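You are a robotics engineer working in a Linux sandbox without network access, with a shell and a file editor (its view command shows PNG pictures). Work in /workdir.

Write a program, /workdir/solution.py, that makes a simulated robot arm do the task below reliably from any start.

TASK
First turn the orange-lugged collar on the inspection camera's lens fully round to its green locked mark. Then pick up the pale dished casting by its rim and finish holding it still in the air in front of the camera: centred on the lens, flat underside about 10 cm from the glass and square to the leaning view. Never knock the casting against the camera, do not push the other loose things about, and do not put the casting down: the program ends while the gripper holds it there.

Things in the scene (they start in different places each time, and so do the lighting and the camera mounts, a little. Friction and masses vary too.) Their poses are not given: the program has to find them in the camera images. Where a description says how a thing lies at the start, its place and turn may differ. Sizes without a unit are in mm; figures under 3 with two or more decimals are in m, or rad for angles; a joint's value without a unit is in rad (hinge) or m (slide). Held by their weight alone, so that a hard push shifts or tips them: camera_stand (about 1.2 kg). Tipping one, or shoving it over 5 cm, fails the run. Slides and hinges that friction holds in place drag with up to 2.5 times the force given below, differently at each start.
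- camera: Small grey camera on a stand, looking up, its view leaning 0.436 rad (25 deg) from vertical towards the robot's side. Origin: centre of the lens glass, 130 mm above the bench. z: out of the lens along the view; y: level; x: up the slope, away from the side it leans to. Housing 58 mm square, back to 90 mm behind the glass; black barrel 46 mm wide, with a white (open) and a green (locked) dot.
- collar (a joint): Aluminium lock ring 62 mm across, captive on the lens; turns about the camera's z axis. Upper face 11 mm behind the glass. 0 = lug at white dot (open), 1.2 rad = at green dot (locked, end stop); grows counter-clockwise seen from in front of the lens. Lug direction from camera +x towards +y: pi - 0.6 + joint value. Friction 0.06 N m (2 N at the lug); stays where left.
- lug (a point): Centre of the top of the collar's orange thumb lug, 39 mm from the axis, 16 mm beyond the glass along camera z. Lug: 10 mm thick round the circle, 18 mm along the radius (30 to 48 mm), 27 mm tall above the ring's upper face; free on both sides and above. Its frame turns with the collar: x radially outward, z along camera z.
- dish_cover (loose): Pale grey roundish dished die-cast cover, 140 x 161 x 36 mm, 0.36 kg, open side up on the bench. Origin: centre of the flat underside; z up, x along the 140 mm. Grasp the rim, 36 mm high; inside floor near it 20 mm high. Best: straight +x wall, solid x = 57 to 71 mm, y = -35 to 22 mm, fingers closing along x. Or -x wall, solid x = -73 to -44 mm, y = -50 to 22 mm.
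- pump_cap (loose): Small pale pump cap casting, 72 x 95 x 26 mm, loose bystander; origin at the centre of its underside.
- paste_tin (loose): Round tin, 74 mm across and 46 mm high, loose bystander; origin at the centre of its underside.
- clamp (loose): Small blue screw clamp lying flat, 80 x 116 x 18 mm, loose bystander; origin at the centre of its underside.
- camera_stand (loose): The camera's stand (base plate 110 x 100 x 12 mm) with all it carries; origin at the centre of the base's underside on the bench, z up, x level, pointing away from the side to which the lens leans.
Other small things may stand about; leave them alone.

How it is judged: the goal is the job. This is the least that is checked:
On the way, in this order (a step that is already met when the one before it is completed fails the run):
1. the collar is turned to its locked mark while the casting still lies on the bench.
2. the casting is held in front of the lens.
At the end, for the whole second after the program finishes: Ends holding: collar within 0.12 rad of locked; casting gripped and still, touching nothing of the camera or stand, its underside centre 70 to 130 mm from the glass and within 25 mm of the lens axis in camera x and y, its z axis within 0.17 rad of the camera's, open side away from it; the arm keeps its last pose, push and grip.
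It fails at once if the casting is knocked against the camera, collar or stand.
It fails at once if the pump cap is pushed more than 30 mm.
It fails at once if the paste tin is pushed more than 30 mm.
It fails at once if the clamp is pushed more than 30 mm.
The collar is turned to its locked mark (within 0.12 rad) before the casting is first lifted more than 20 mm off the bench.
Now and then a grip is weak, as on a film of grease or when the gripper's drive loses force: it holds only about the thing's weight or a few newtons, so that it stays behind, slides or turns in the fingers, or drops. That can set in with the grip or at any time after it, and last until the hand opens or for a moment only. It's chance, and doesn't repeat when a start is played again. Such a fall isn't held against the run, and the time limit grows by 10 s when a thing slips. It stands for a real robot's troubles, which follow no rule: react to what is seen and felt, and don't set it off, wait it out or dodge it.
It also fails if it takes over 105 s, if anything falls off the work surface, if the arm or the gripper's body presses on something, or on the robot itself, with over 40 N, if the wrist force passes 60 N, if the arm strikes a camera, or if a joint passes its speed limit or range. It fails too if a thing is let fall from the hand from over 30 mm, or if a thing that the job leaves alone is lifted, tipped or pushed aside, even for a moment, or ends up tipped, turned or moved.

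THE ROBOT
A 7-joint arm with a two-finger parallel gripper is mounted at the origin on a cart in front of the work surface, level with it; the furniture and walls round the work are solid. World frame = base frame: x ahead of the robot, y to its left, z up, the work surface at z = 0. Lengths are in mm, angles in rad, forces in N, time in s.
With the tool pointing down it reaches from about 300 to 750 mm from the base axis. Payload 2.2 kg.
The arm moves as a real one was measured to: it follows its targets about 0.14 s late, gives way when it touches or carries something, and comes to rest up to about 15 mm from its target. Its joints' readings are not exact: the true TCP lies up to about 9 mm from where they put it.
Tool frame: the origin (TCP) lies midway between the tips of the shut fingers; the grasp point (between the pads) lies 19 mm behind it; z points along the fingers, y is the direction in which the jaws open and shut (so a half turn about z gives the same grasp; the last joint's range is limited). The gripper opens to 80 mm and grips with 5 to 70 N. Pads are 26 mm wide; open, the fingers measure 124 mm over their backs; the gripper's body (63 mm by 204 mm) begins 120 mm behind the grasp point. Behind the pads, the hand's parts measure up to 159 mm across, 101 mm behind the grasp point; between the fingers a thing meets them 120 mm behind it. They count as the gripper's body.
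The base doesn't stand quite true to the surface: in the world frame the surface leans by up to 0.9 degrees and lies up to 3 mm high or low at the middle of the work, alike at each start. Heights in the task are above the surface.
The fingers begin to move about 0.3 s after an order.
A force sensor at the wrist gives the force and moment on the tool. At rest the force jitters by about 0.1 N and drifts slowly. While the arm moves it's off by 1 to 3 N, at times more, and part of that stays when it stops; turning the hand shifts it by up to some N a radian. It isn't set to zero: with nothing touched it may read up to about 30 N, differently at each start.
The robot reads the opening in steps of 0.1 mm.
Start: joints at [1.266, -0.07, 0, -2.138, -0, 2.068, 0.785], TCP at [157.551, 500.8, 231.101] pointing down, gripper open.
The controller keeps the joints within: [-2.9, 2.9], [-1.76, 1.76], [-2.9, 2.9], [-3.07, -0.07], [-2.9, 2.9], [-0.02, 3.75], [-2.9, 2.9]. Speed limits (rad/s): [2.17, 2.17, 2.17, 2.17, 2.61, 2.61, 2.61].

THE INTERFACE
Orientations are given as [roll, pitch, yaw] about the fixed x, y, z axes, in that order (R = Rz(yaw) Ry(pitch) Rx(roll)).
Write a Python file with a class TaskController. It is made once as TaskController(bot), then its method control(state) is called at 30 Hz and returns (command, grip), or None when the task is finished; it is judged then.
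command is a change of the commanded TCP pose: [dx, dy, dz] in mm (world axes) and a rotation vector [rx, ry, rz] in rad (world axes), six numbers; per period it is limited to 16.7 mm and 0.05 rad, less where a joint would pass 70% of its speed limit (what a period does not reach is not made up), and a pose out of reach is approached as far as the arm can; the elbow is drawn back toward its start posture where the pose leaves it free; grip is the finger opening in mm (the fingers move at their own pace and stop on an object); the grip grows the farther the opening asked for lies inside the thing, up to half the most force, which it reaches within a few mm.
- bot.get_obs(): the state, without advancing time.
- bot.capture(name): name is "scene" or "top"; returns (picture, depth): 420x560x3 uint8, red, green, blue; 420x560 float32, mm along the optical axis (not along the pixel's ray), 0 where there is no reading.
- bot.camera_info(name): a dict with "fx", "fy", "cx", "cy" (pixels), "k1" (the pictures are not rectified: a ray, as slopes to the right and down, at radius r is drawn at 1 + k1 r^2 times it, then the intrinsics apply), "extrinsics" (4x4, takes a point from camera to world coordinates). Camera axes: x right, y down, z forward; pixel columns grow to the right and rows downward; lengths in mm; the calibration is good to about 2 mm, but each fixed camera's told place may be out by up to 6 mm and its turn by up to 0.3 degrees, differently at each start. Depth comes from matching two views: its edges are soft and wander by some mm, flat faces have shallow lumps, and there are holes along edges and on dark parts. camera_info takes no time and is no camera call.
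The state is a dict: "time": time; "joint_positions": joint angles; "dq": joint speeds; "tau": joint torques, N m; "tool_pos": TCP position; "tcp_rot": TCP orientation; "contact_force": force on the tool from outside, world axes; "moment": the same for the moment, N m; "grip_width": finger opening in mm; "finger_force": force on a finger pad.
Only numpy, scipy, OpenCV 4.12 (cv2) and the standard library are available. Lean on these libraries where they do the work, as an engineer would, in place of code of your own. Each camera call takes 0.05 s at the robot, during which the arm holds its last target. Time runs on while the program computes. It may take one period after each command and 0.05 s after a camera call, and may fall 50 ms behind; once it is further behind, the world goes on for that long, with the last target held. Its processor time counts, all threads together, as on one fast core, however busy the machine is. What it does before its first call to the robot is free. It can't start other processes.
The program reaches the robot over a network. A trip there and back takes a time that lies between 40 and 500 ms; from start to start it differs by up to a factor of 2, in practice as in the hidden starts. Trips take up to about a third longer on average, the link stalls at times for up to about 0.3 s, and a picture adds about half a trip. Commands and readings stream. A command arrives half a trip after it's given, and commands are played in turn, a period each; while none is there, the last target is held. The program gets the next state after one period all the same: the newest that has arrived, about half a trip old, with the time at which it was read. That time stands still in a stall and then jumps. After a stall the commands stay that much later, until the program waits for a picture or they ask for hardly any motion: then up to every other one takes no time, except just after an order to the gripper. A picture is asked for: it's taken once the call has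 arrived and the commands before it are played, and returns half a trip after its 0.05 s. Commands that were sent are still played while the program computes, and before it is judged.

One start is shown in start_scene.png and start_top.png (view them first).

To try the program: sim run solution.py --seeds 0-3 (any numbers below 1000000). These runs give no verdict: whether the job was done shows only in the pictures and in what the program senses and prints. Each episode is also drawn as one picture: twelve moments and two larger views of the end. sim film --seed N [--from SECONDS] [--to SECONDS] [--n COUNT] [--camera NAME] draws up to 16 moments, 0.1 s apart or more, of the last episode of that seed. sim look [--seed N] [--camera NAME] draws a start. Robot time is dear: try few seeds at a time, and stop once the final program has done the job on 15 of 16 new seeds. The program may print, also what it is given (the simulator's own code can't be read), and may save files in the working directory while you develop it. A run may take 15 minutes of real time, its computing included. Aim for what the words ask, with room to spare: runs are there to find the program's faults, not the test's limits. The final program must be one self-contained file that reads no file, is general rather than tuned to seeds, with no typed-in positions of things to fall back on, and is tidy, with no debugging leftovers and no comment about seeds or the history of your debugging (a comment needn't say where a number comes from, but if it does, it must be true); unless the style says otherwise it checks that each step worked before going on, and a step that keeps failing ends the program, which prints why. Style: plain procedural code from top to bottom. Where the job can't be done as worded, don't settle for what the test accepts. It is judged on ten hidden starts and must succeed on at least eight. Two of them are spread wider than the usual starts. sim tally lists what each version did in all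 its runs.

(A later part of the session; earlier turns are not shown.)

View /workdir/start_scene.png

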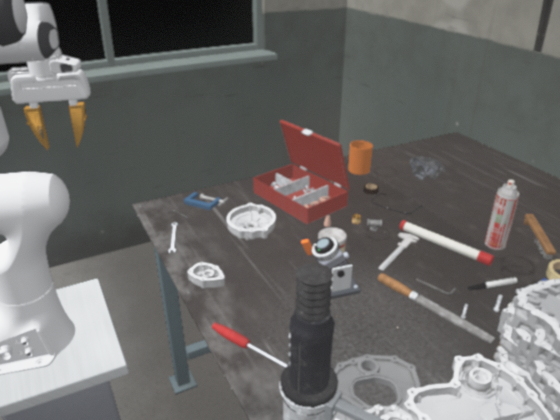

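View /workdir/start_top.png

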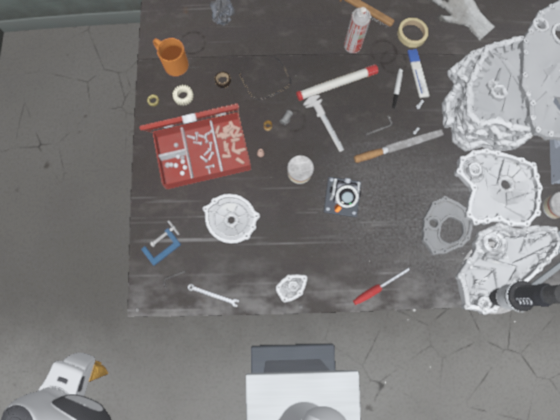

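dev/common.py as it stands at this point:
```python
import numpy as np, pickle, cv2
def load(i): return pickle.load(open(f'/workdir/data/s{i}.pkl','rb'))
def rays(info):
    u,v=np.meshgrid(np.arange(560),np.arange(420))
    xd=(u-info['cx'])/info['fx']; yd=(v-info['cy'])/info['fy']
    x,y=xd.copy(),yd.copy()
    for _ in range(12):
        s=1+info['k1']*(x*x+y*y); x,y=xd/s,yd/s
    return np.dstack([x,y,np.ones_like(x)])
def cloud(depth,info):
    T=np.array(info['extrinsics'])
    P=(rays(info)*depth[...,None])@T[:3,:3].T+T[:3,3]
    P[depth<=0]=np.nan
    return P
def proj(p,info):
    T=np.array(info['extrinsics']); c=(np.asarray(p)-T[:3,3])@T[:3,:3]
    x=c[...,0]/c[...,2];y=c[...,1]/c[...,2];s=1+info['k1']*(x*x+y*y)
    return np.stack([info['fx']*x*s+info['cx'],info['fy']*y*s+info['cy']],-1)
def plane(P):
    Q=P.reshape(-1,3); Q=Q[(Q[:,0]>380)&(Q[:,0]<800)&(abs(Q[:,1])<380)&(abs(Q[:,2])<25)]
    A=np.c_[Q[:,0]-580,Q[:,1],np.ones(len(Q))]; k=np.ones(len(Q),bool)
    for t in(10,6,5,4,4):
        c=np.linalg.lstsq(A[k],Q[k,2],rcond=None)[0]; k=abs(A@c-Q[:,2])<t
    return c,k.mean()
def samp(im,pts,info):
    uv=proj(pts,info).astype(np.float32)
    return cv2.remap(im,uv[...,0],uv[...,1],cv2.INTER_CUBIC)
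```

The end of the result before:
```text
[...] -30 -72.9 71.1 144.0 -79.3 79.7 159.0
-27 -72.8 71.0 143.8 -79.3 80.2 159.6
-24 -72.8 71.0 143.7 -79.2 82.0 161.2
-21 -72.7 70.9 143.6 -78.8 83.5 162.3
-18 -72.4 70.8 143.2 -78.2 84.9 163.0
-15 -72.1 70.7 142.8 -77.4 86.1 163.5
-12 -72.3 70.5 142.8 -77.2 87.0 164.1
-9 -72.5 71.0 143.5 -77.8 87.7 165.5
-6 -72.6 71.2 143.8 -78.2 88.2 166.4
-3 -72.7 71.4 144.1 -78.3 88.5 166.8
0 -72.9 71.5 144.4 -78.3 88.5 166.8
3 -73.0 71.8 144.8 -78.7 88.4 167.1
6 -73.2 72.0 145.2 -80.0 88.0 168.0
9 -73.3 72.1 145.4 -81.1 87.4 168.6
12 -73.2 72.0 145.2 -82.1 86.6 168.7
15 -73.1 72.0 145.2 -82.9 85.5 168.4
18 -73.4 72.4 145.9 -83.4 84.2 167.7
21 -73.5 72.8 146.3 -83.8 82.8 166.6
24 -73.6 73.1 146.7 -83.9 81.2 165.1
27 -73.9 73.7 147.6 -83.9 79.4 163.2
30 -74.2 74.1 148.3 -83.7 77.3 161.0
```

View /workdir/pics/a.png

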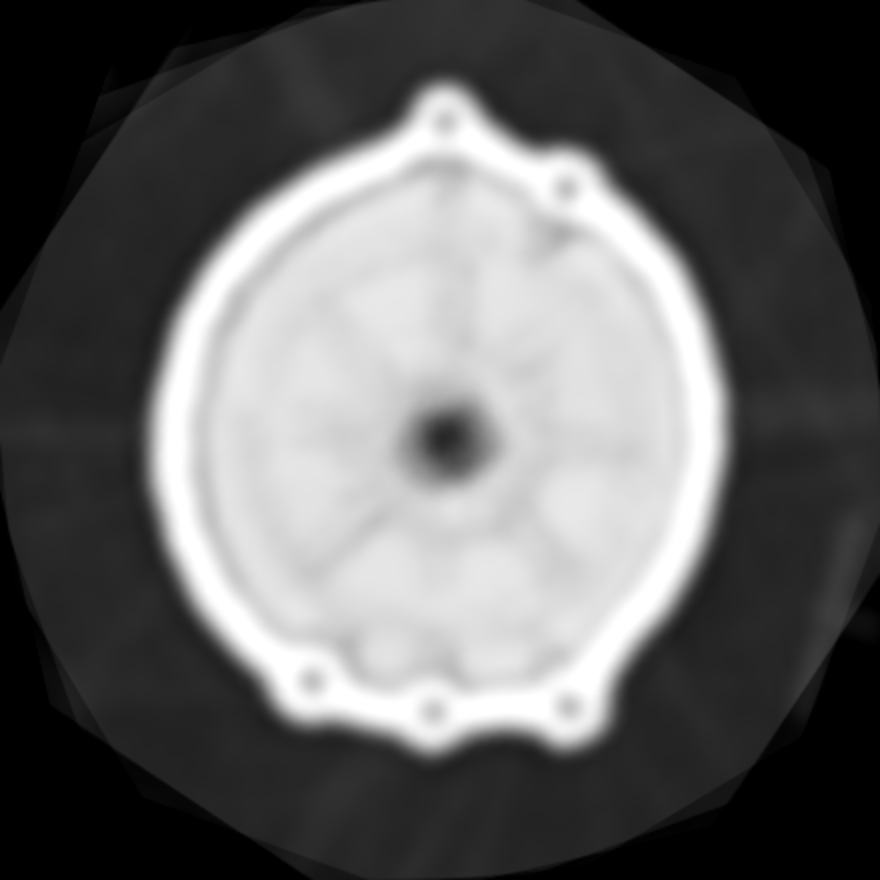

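```bash
cd /workdir/dev; cat > v4.py <<'E'
from common import *
from scipy.optimize import minimize
from scipy.ndimage import map_coordinates
from scipy.spatial.transform import Rotation as Ro
cams=[(597,196,-.32),(561,-103,.33),(580,235,-.25),(566,-205,.05),(521,182,-.2),(587,-213,-.07),(534,250,-.1),(604,-28,-.12)]
def circ(r,z,n=24,c=(0,0)):
    a=np.arange(n)*2*np.pi/n; return np.c_[c[0]+r*np.cos(a),c[1]+r*np.sin(a),np.full(n,z)]
outs={13:[],90:[],'lens':[]}
for i in range(8):
    d=load(i); info=d['top_info']; c,_=plane(cloud(d['top'][0][1],info))
    rgb=d['top'][0][0].astype(np.float32); im=rgb.mean(2)
    I=lambda p,im=im:map_coordinates(im,proj(p,info)[:,::-1].T,order=1)
    def fr(p):
        o=np.array([p[0],p[1],c[0]*(p[0]-580)+c[1]*p[1]+c[2]]); Rs=Ro.from_euler('z',p[2]).as_matrix()
        return o,Rs,o+[0,0,130],Rs@Ro.from_euler('y',-.436).as_matrix()
    def sc(p):
        o,Rs,g,R=fr(p); L=lambda q:I(q@R.T+g).mean()
        return -(L(circ(27.5,-11))+L(circ(13,0))-1.5*L(circ(19.5,0))-.5*L(circ(34,-11)))
    x0=min(((cams[i][0]+a,cams[i][1]+b) for a in range(-16,17,2) for b in range(-16,17,2)),key=lambda q:sc([*q,cams[i][2]]))
    q=minimize(lambda q:sc([*q,cams[i][2]]),x0,method='Nelder-Mead').x
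    o,Rs,g,R=fr([*q,cams[i][2]]); print(i,q,sc([*q,cams[i][2]]))
    gr=np.arange(-90,90,.4);X,Y=np.meshgrid(gr,-gr)
    for z in(13,90): outs[z].append(samp(rgb,np.dstack([X,Y,0*X+z])@Rs.T+o,info))
    outs['lens'].append(samp(rgb,np.dstack([X/2,Y/2,0*X])@R.T+g,info))
def grid(m):
    m=np.clip(m,0,255).astype(np.uint8)[...,::-1].copy()
    for k in range(0,450,25): m[k,::5]=(0,0,255);m[::5,k]=(0,0,255)
    return m
cv2.imwrite('../pics/a.png',np.vstack([np.hstack([grid(m) for m in outs[13][:4]]),np.hstack([grid(m) for m in outs[13][4:]]),np.hstack([grid(np.mean(outs[k],0)) for k in(13,90,'lens')]+[grid(outs['lens'][7])])]))
E
python3 v4.py
```

View /workdir/pics/a.png

```text
0 [594.79577083 215.80650482] -194.58784
1 [ 554.8192383  -121.19663709] -182.94067
2 [582.301064   221.66005898] -47.51816
3 [ 560.21330795 -220.98696098] -169.03732
4 [509.25956838 198.41598506] -183.99129
5 [ 580.01452531 -229.47129568] -193.04437
6 [524.60801456 262.19351063] -170.40497
7 [598.41628883 -34.12222632] -186.37149
```

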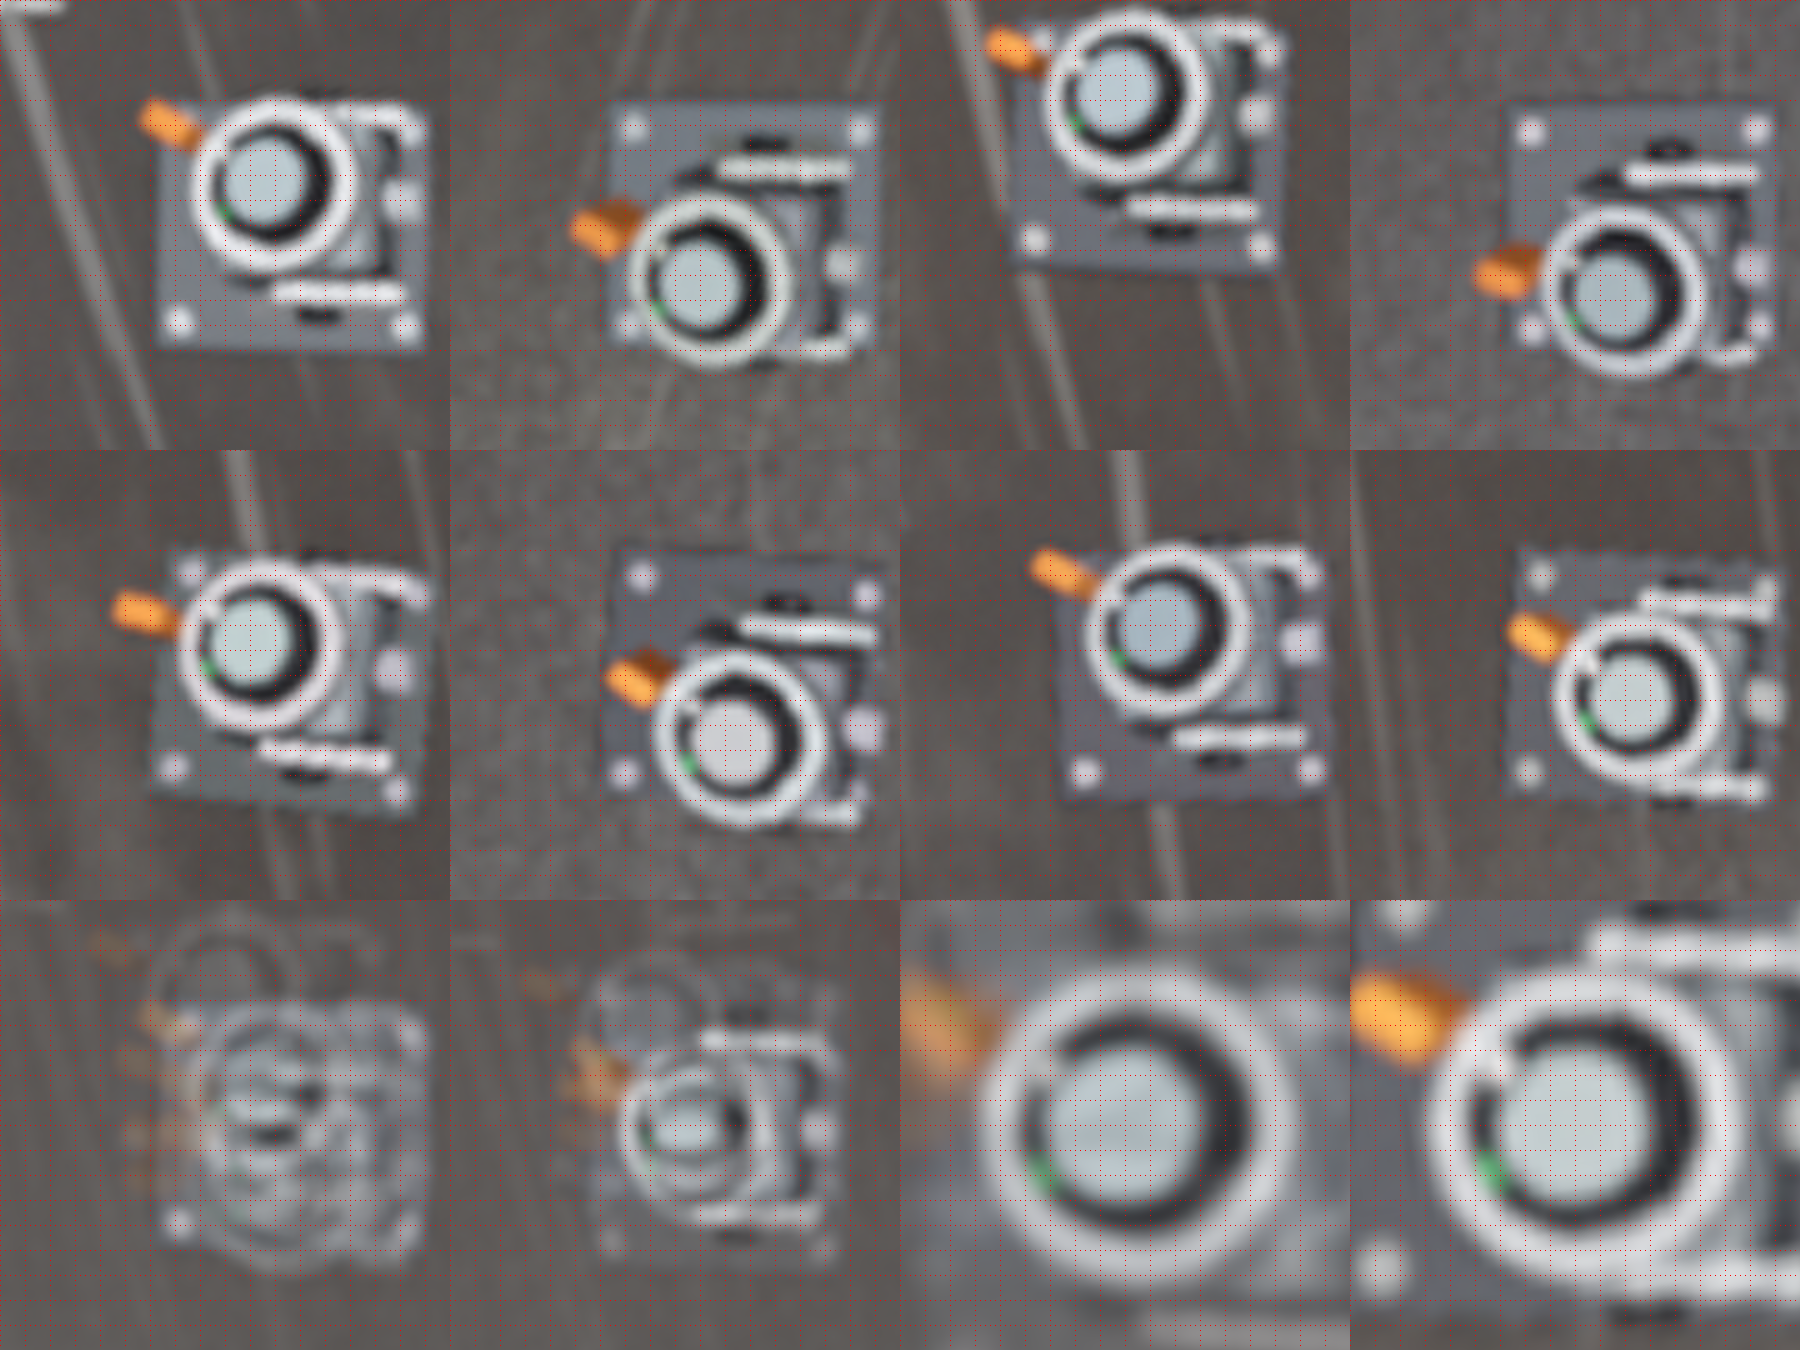

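```bash
cd /workdir/dev; python3 - <<'E'
import numpy as np
from scipy.ndimage import map_coordinates
pm=np.load('prof.npy')
p=np.roll(pm,17)-1.2
print([int(round(v)) for v in p[::4]])
print(np.round(p[::5],0).astype(int).tolist())
E
cat > p1.py <<'E'
"""Lock the inspection camera's collar, then hold the dished casting in front of its lens.

Lengths are in mm. A pose is a 4x4 matrix. Things are located in the top camera's
idea of the world; adding the measured hand-eye offset gives the arm's coordinates.
"""
from collections import namedtuple

import cv2
import numpy as np
from scipy.ndimage import map_coordinates
from scipy.optimize import least_squares, minimize
from scipy.spatial.transform import Rotation

PERIOD = 1 / 30
REACH = (280, 850)

# Inspection camera. The stand's frame lies on the bench, straight below the glass.
LEAN = 0.436
GLASS_HEIGHT = 130
LOCKED = 1.2
LUG_AT_OPEN = np.pi - 0.6
LUG_RADIUS = 39
LUG_TOP = 16
SCREWS = [(x, y, 14) for x in (-17, 73) for y in (-40, 40)]

# Casting. The outline is its radius every 5 degrees from +x, measured in pictures.
RIM_HEIGHT = 36
OUTLINE = np.array(PROFILE, float)

View = namedtuple("View", "info rgb grey depth points")


class Failure(Exception):
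    """A step that cannot be completed."""


# ---------------------------------------------------------------- geometry

def pose(position=(0, 0, 0), rotvec=(0, 0, 0)):
    result = np.eye(4)
    result[:3, :3] = Rotation.from_rotvec(rotvec).as_matrix()
    result[:3, 3] = position
    return result


def apply(frame, points):
    return np.asarray(points) @ frame[:3, :3].T + frame[:3, 3]


def into(frame, points):
    return (np.asarray(points) - frame[:3, 3]) @ frame[:3, :3]


def turn_between(start, end):
    return Rotation.from_matrix(end[:3, :3] @ start[:3, :3].T).as_rotvec()


def circle(radius, z=0, count=24):
    angle = np.linspace(0, 2 * np.pi, count, endpoint=False)
    return np.c_[radius * np.cos(angle), radius * np.sin(angle), np.full(count, z)]


def on_bench(bench, x, y, yaw):
    return bench @ pose((x, y, 0), (0, 0, yaw))


def lens_of(stand):
    return stand @ pose((0, 0, GLASS_HEIGHT), (0, -LEAN, 0))


def lug_of(lens, collar):
    return lens @ pose(rotvec=(0, 0, LUG_AT_OPEN + collar)) @ pose((LUG_RADIUS, 0, LUG_TOP))


# ---------------------------------------------------------------- vision

def look(bot, name="top"):
    """Take a picture and turn its depth into world points (NaN where there is no reading)."""
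    rgb, depth = bot.capture(name)
    info = bot.camera_info(name)
    matrix = np.array([[info["fx"], 0, info["cx"]], [0, info["fy"], info["cy"]], [0, 0, 1]])
    pixels = np.indices(depth.shape, np.float32)[::-1].reshape(2, -1).T
    slopes = cv2.undistortPoints(pixels[:, None], matrix, np.array([info["k1"], 0, 0, 0]))
    rays = np.dstack([slopes.reshape(*depth.shape, 2), np.ones(depth.shape)])
    depth = np.where(depth > 0, depth, np.nan)
    points = apply(np.asarray(info["extrinsics"]), rays * depth[..., None])
    rgb = rgb.astype(np.float32)
    return View(info, rgb, rgb.mean(2), depth, points)


def sample(view, image, points):
    """The values of an image where the given world points are drawn."""
    info = view.info
    local = into(np.asarray(info["extrinsics"]), points)
    x, y = local[..., 0] / local[..., 2], local[..., 1] / local[..., 2]
    bend = 1 + info["k1"] * (x * x + y * y)
    where = [info["fy"] * y * bend + info["cy"], info["fx"] * x * bend + info["cx"]]
    return map_coordinates(image, where, order=1, mode="nearest")


def orangeness(view):
    return np.clip(view.rgb[..., 0] - view.rgb[..., 2] - 25, 0, None)


def within_reach(points):
    radius = np.hypot(points[..., 0], points[..., 1])
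    return (radius > REACH[0]) & (radius < REACH[1]) & (points[..., 0] > 0)


def maximise(score, start, steps):
    """Climb from start; returns the best parameters and their score."""
    start, steps = np.asarray(start, float), np.asarray(steps, float)
    simplex = np.vstack([np.zeros(len(start)), np.eye(len(start))])
    fit = minimize(lambda u: -score(start + u * steps), simplex[0], method="Nelder-Mead",
                   options={"initial_simplex": simplex, "xatol": 0.02, "fatol": 0.02})
    return start + fit.x * steps, -fit.fun


def find_bench(view):
    """The work surface, as a pose close to the world frame."""
    points = view.points[::3, ::3].reshape(-1, 3)
    points = points[within_reach(points) & (abs(points[:, 2]) < 30) & (points[:, 0] > 350)]
    terms = np.c_[points[:, :2], np.ones(len(points))]
    slope_x, slope_y, height = least_squares(
        lambda c: terms @ c - points[:, 2], [0, 0, np.median(points[:, 2])],
        loss="cauchy", f_scale=2, x_scale=[0.01, 0.01, 5]).x
    return pose((0, 0, height), (slope_y, -slope_x, 0))


def lens_score(view, lens, shifts=np.zeros((1, 3))):
    """How well a bright glass, black barrel and bright collar show, for each shift of the lens."""
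    rings = np.array([circle(13), circle(19.5), circle(27.5, -11), circle(34, -11)])
    grey = sample(view, view.grey, apply(lens, rings) + shifts[:, None, None])
    return grey.mean(2) @ [1, -1.5, 1, -0.5]


def stand_score(view, stand):
    """lens_score plus what fixes the yaw: base screws, side plates and the green dot."""
    lens = lens_of(stand)
    eye = np.asarray(view.info["extrinsics"])[:3, 3]
    spots = apply(stand, np.array(SCREWS)[:, None] + np.vstack([circle(2, 0, 8), circle(7.5, 0, 8)]))
    grey = sample(view, view.grey, spots)
    screws = grey[:, :8].mean(1) - np.median(grey[:, 8:], axis=1)
    edges = [[(x, y + side, 88) for x in range(14, 56, 6) for y in (-35, 35)] for side in (-6, 0, 6)]
    plates = sample(view, view.grey, apply(stand, edges)).mean(1) @ [-0.5, 1, -0.5]
    dot = lens @ pose(rotvec=(0, 0, LUG_AT_OPEN + LOCKED))
    green = view.rgb[..., 1] - view.rgb[..., 0]
    return (lens_score(view, lens)[0] + 0.25 * screws.sum() + 0.3 * plates
            + 0.5 * sample(view, green, apply(dot, [(19.5, 0, 0)]))[0])


def find_stand(view, bench):
    """The stand's pose, or None if it is not in clear view."""
    points = into(bench, view.points.reshape(-1, 3))
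    points = points[within_reach(points) & (abs(points[:, 2] - GLASS_HEIGHT) < 15)] * [1, 1, 0]
    if len(points) == 0:
        return None
    x, y, _ = points[np.argmax(lens_score(view, lens_of(bench), points @ bench[:3, :3].T))]

    def score(p):
        return stand_score(view, on_bench(bench, *p))

    def centred(yaw):
        collar_shift = 0.5 * 11 * np.sin(LEAN)
        return x + collar_shift * (1 - np.cos(yaw)), y - collar_shift * np.sin(yaw), yaw

    start = max((centred(yaw) for yaw in np.arange(-1.5, 1.5, 0.04)), key=score)
    best, _ = maximise(score, start, (1.5, 1.5, 0.04))
    stand = on_bench(bench, *best)
    return stand if lens_score(view, lens_of(stand))[0] > 80 else None


def find_collar(view, lens):
    """The collar's joint value, from the orange lug; None if the lug is not seen."""
    orange = orangeness(view)
    top = np.array([(x, y, 0) for x in (-6, -2, 2, 6) for y in (-4, -2, 0, 2, 4)])
    values = np.arange(-0.3, LOCKED + 0.3, 0.01)
    scores = sample(view, orange, np.array([apply(lug_of(lens, v), top) for v in values])).mean(1)
    if scores.max() < 50:
        return None
    weights = np.clip(scores - 0.85 * scores.max(), 0, None)
    return np.average(values, weights=weights)


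def outline(margin):
    return circle(OUTLINE + margin, RIM_HEIGHT - 1, len(OUTLINE))


def outline_steps(view, casting):
    """The fall in brightness across the casting's edge, all round its outline."""
    grey = sample(view, view.grey, apply(casting, [outline(-1), outline(3)]))
    return grey[0] - grey[1]


def find_casting(view, bench):
    """The pose of the casting lying on the bench, or None."""
    cell = 4
    x, y = np.meshgrid(np.arange(150, REACH[1] + 100, cell), np.arange(-700, 700, cell))
    grid = np.dstack([x, y, np.full(x.shape, 25)])
    height = sample(view, np.nan_to_num(into(bench, view.points)[..., 2]), apply(bench, grid))
    grey = sample(view, view.grey, apply(bench, grid))
    pale = (height > 6) & (height < 50) & (grey > 1.4 * np.median(grey[abs(height) < 5]))
    radius = cell * np.hypot(*np.mgrid[-24:25, -24:25])
    disc, surround = radius < 68, (radius > 80) & (radius < 94)
    match = cv2.filter2D(pale.astype(np.float32), -1, disc / disc.sum() - surround / surround.sum())
    match[~within_reach(grid)] = 0
    if match.max() < 0.6:
        return None

    def score(p):
        return outline_steps(view, on_bench(bench, *p)).mean()

    centre = grid[np.unravel_index(match.argmax(), match.shape)][:2]
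    centre, _ = maximise(lambda p: np.mean([score((*p, yaw)) for yaw in range(6)]), centre, (3, 3))
    starts = [(*centre, yaw) for yaw in np.arange(0, 2 * np.pi, 0.06)]
    starts = sorted(starts, key=score)[-6:]
    best, _ = max((maximise(score, start, (1.5, 1.5, 0.04)) for start in starts), key=lambda fit: fit[1])
    return on_bench(bench, *best)
E
python3 - <<'E'
import numpy as np
p=np.roll(np.load('prof.npy'),17)-1.2
s=open('p1.py').read().replace('PROFILE',str(np.round(p[::5],1).tolist()));open('p1.py','w').write(s)
E
cat > t1.py <<'E'
import sys,time,importlib
from common import load,proj
sys.path.insert(0,'/workdir')
S=importlib.import_module(sys.argv[1]); globals().update(vars(S))
class B:
    def __init__(s,d,k=0): s.d=d;s.k=k
    def capture(s,n): return s.d[n][s.k]
    def camera_info(s,n): return s.d[n+'_info']
out=[]
for i in range(8):
    t=time.time(); v=look(B(load(i))); t1=time.time(); b=find_bench(v); st=find_stand(v,b); t2=time.time(); L=lens_of(st); c=find_collar(v,L); ca=find_casting(v,b); t3=time.time()
    yaw=lambda T:np.arctan2(T[1,0],T[0,0])
    print(i,st[:3,3].round(1),round(yaw(st),3),lens_score(v,L).round(),round(c,3),ca[:3,3].round(1),round(np.degrees(yaw(ca))+17,1)%360,outline_steps(v,ca).mean().round(),np.round([t1-t,t2-t1,t3-t2],2))
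    im=cv2.resize(v.rgb[...,::-1].astype(np.uint8),None,fx=6,fy=6,interpolation=cv2.INTER_CUBIC)
    lug=[(x,y,0) for x in(-9,9) for y in(-5,5)]
    for p in np.vstack([apply(st,SCREWS),apply(L,circle(31,-11)),apply(L,circle(16)),apply(lug_of(L,c),lug),apply(ca,outline(0)),apply(st,[(28+x,y,12) for x in(-55,55) for y in(-50,50)]),apply(st,[(x, y, 88) for x in range(14, 56, 6) for y in (-35, 35)])]):
        cv2.circle(im,tuple((proj(p,v.info)*6+2.5).round().astype(int)),2,(0,0,255),-1)
    cr=lambda p:cv2.getRectSubPix(im,(440,440),tuple(proj(p,v.info)*6))
    out.append(np.vstack([cr(L[:3,3]),cr(ca[:3,3])]))
cv2.imwrite('../pics/a.png',np.vstack([np.hstack(out[:4]),np.hstack(out[4:])]))
E
python3 t1.py p1
```

View /workdir/pics/a.png

```text
[69, 69, 69, 70, 70, 70, 71, 71, 71, 71, 72, 72, 72, 73, 73, 73, 74, 74, 75, 77, 79, 78, 75, 75, 77, 81, 87, 87, 82, 77, 75, 74, 74, 74, 73, 73, 73, 73, 72, 72, 72, 72, 72, 72, 71, 71, 71, 71, 71, 72, 72, 72, 72, 72, 72, 72, 72, 73, 73, 73, 73, 73, 73, 75, 78, 78, 76, 74, 74, 74, 75, 77, 76, 74, 73, 74, 76, 81, 83, 82, 77, 73, 71, 70, 70, 70, 70, 70, 70, 70]
[69, 69, 70, 70, 70, 71, 71, 71, 72, 72, 73, 73, 73, 74, 74, 76, 79, 77, 75, 77, 81, 87, 85, 77, 75, 74, 74, 73, 73, 73, 73, 72, 72, 72, 72, 71, 71, 71, 71, 71, 72, 72, 72, 72, 72, 72, 73, 73, 73, 73, 74, 77, 78, 75, 74, 74, 75, 77, 75, 73, 74, 77, 82, 82, 77, 72, 70, 70, 70, 70, 70, 70]
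0 [594.2 215.4   3. ] -0.348 [194.] 0.067 [712.9 -35.1   2.6] 174.7 84.0 [0.08 0.18 0.18]
1 [ 553.8 -120.7   -5. ] 0.309 [183.] 0.12 [555.6 169.8  -4.6] 214.2 88.0 [0.08 0.15 0.19]
2 [572.9 257.   -1.7] -0.292 [189.] 0.241 [ 578.  -104.9   -1.7] 76.3 79.0 [0.06 0.13 0.13]
3 [ 559.1 -221.5    1.8] 0.058 [168.] 0.428 [536.3 241.   -0.6] 89.4 91.0 [0.04 0.16 0.16]
4 [508.3 198.3  -7.1] -0.311 [186.] 0.441 [564.6 -67.9  -7.1] 212.7 81.0 [0.04 0.16 0.16]
5 [ 579.7 -229.4   -7.2] -0.146 [190.] 0.11 [643.5  89.3  -8.6] 200.2 84.0 [0.04 0.18 0.17]
6 [523.9 261.8  -3.3] -0.101 [170.] 0.077 [ 589.2 -154.6   -1.4] 249.8 71.0 [0.04 0.15 0.17]
7 [598.2 -34.3  -1.9] -0.186 [185.] 0.06 [514.2 229.3  -2.5] 328.4 87.0 [0.04 0.17 0.17]
```

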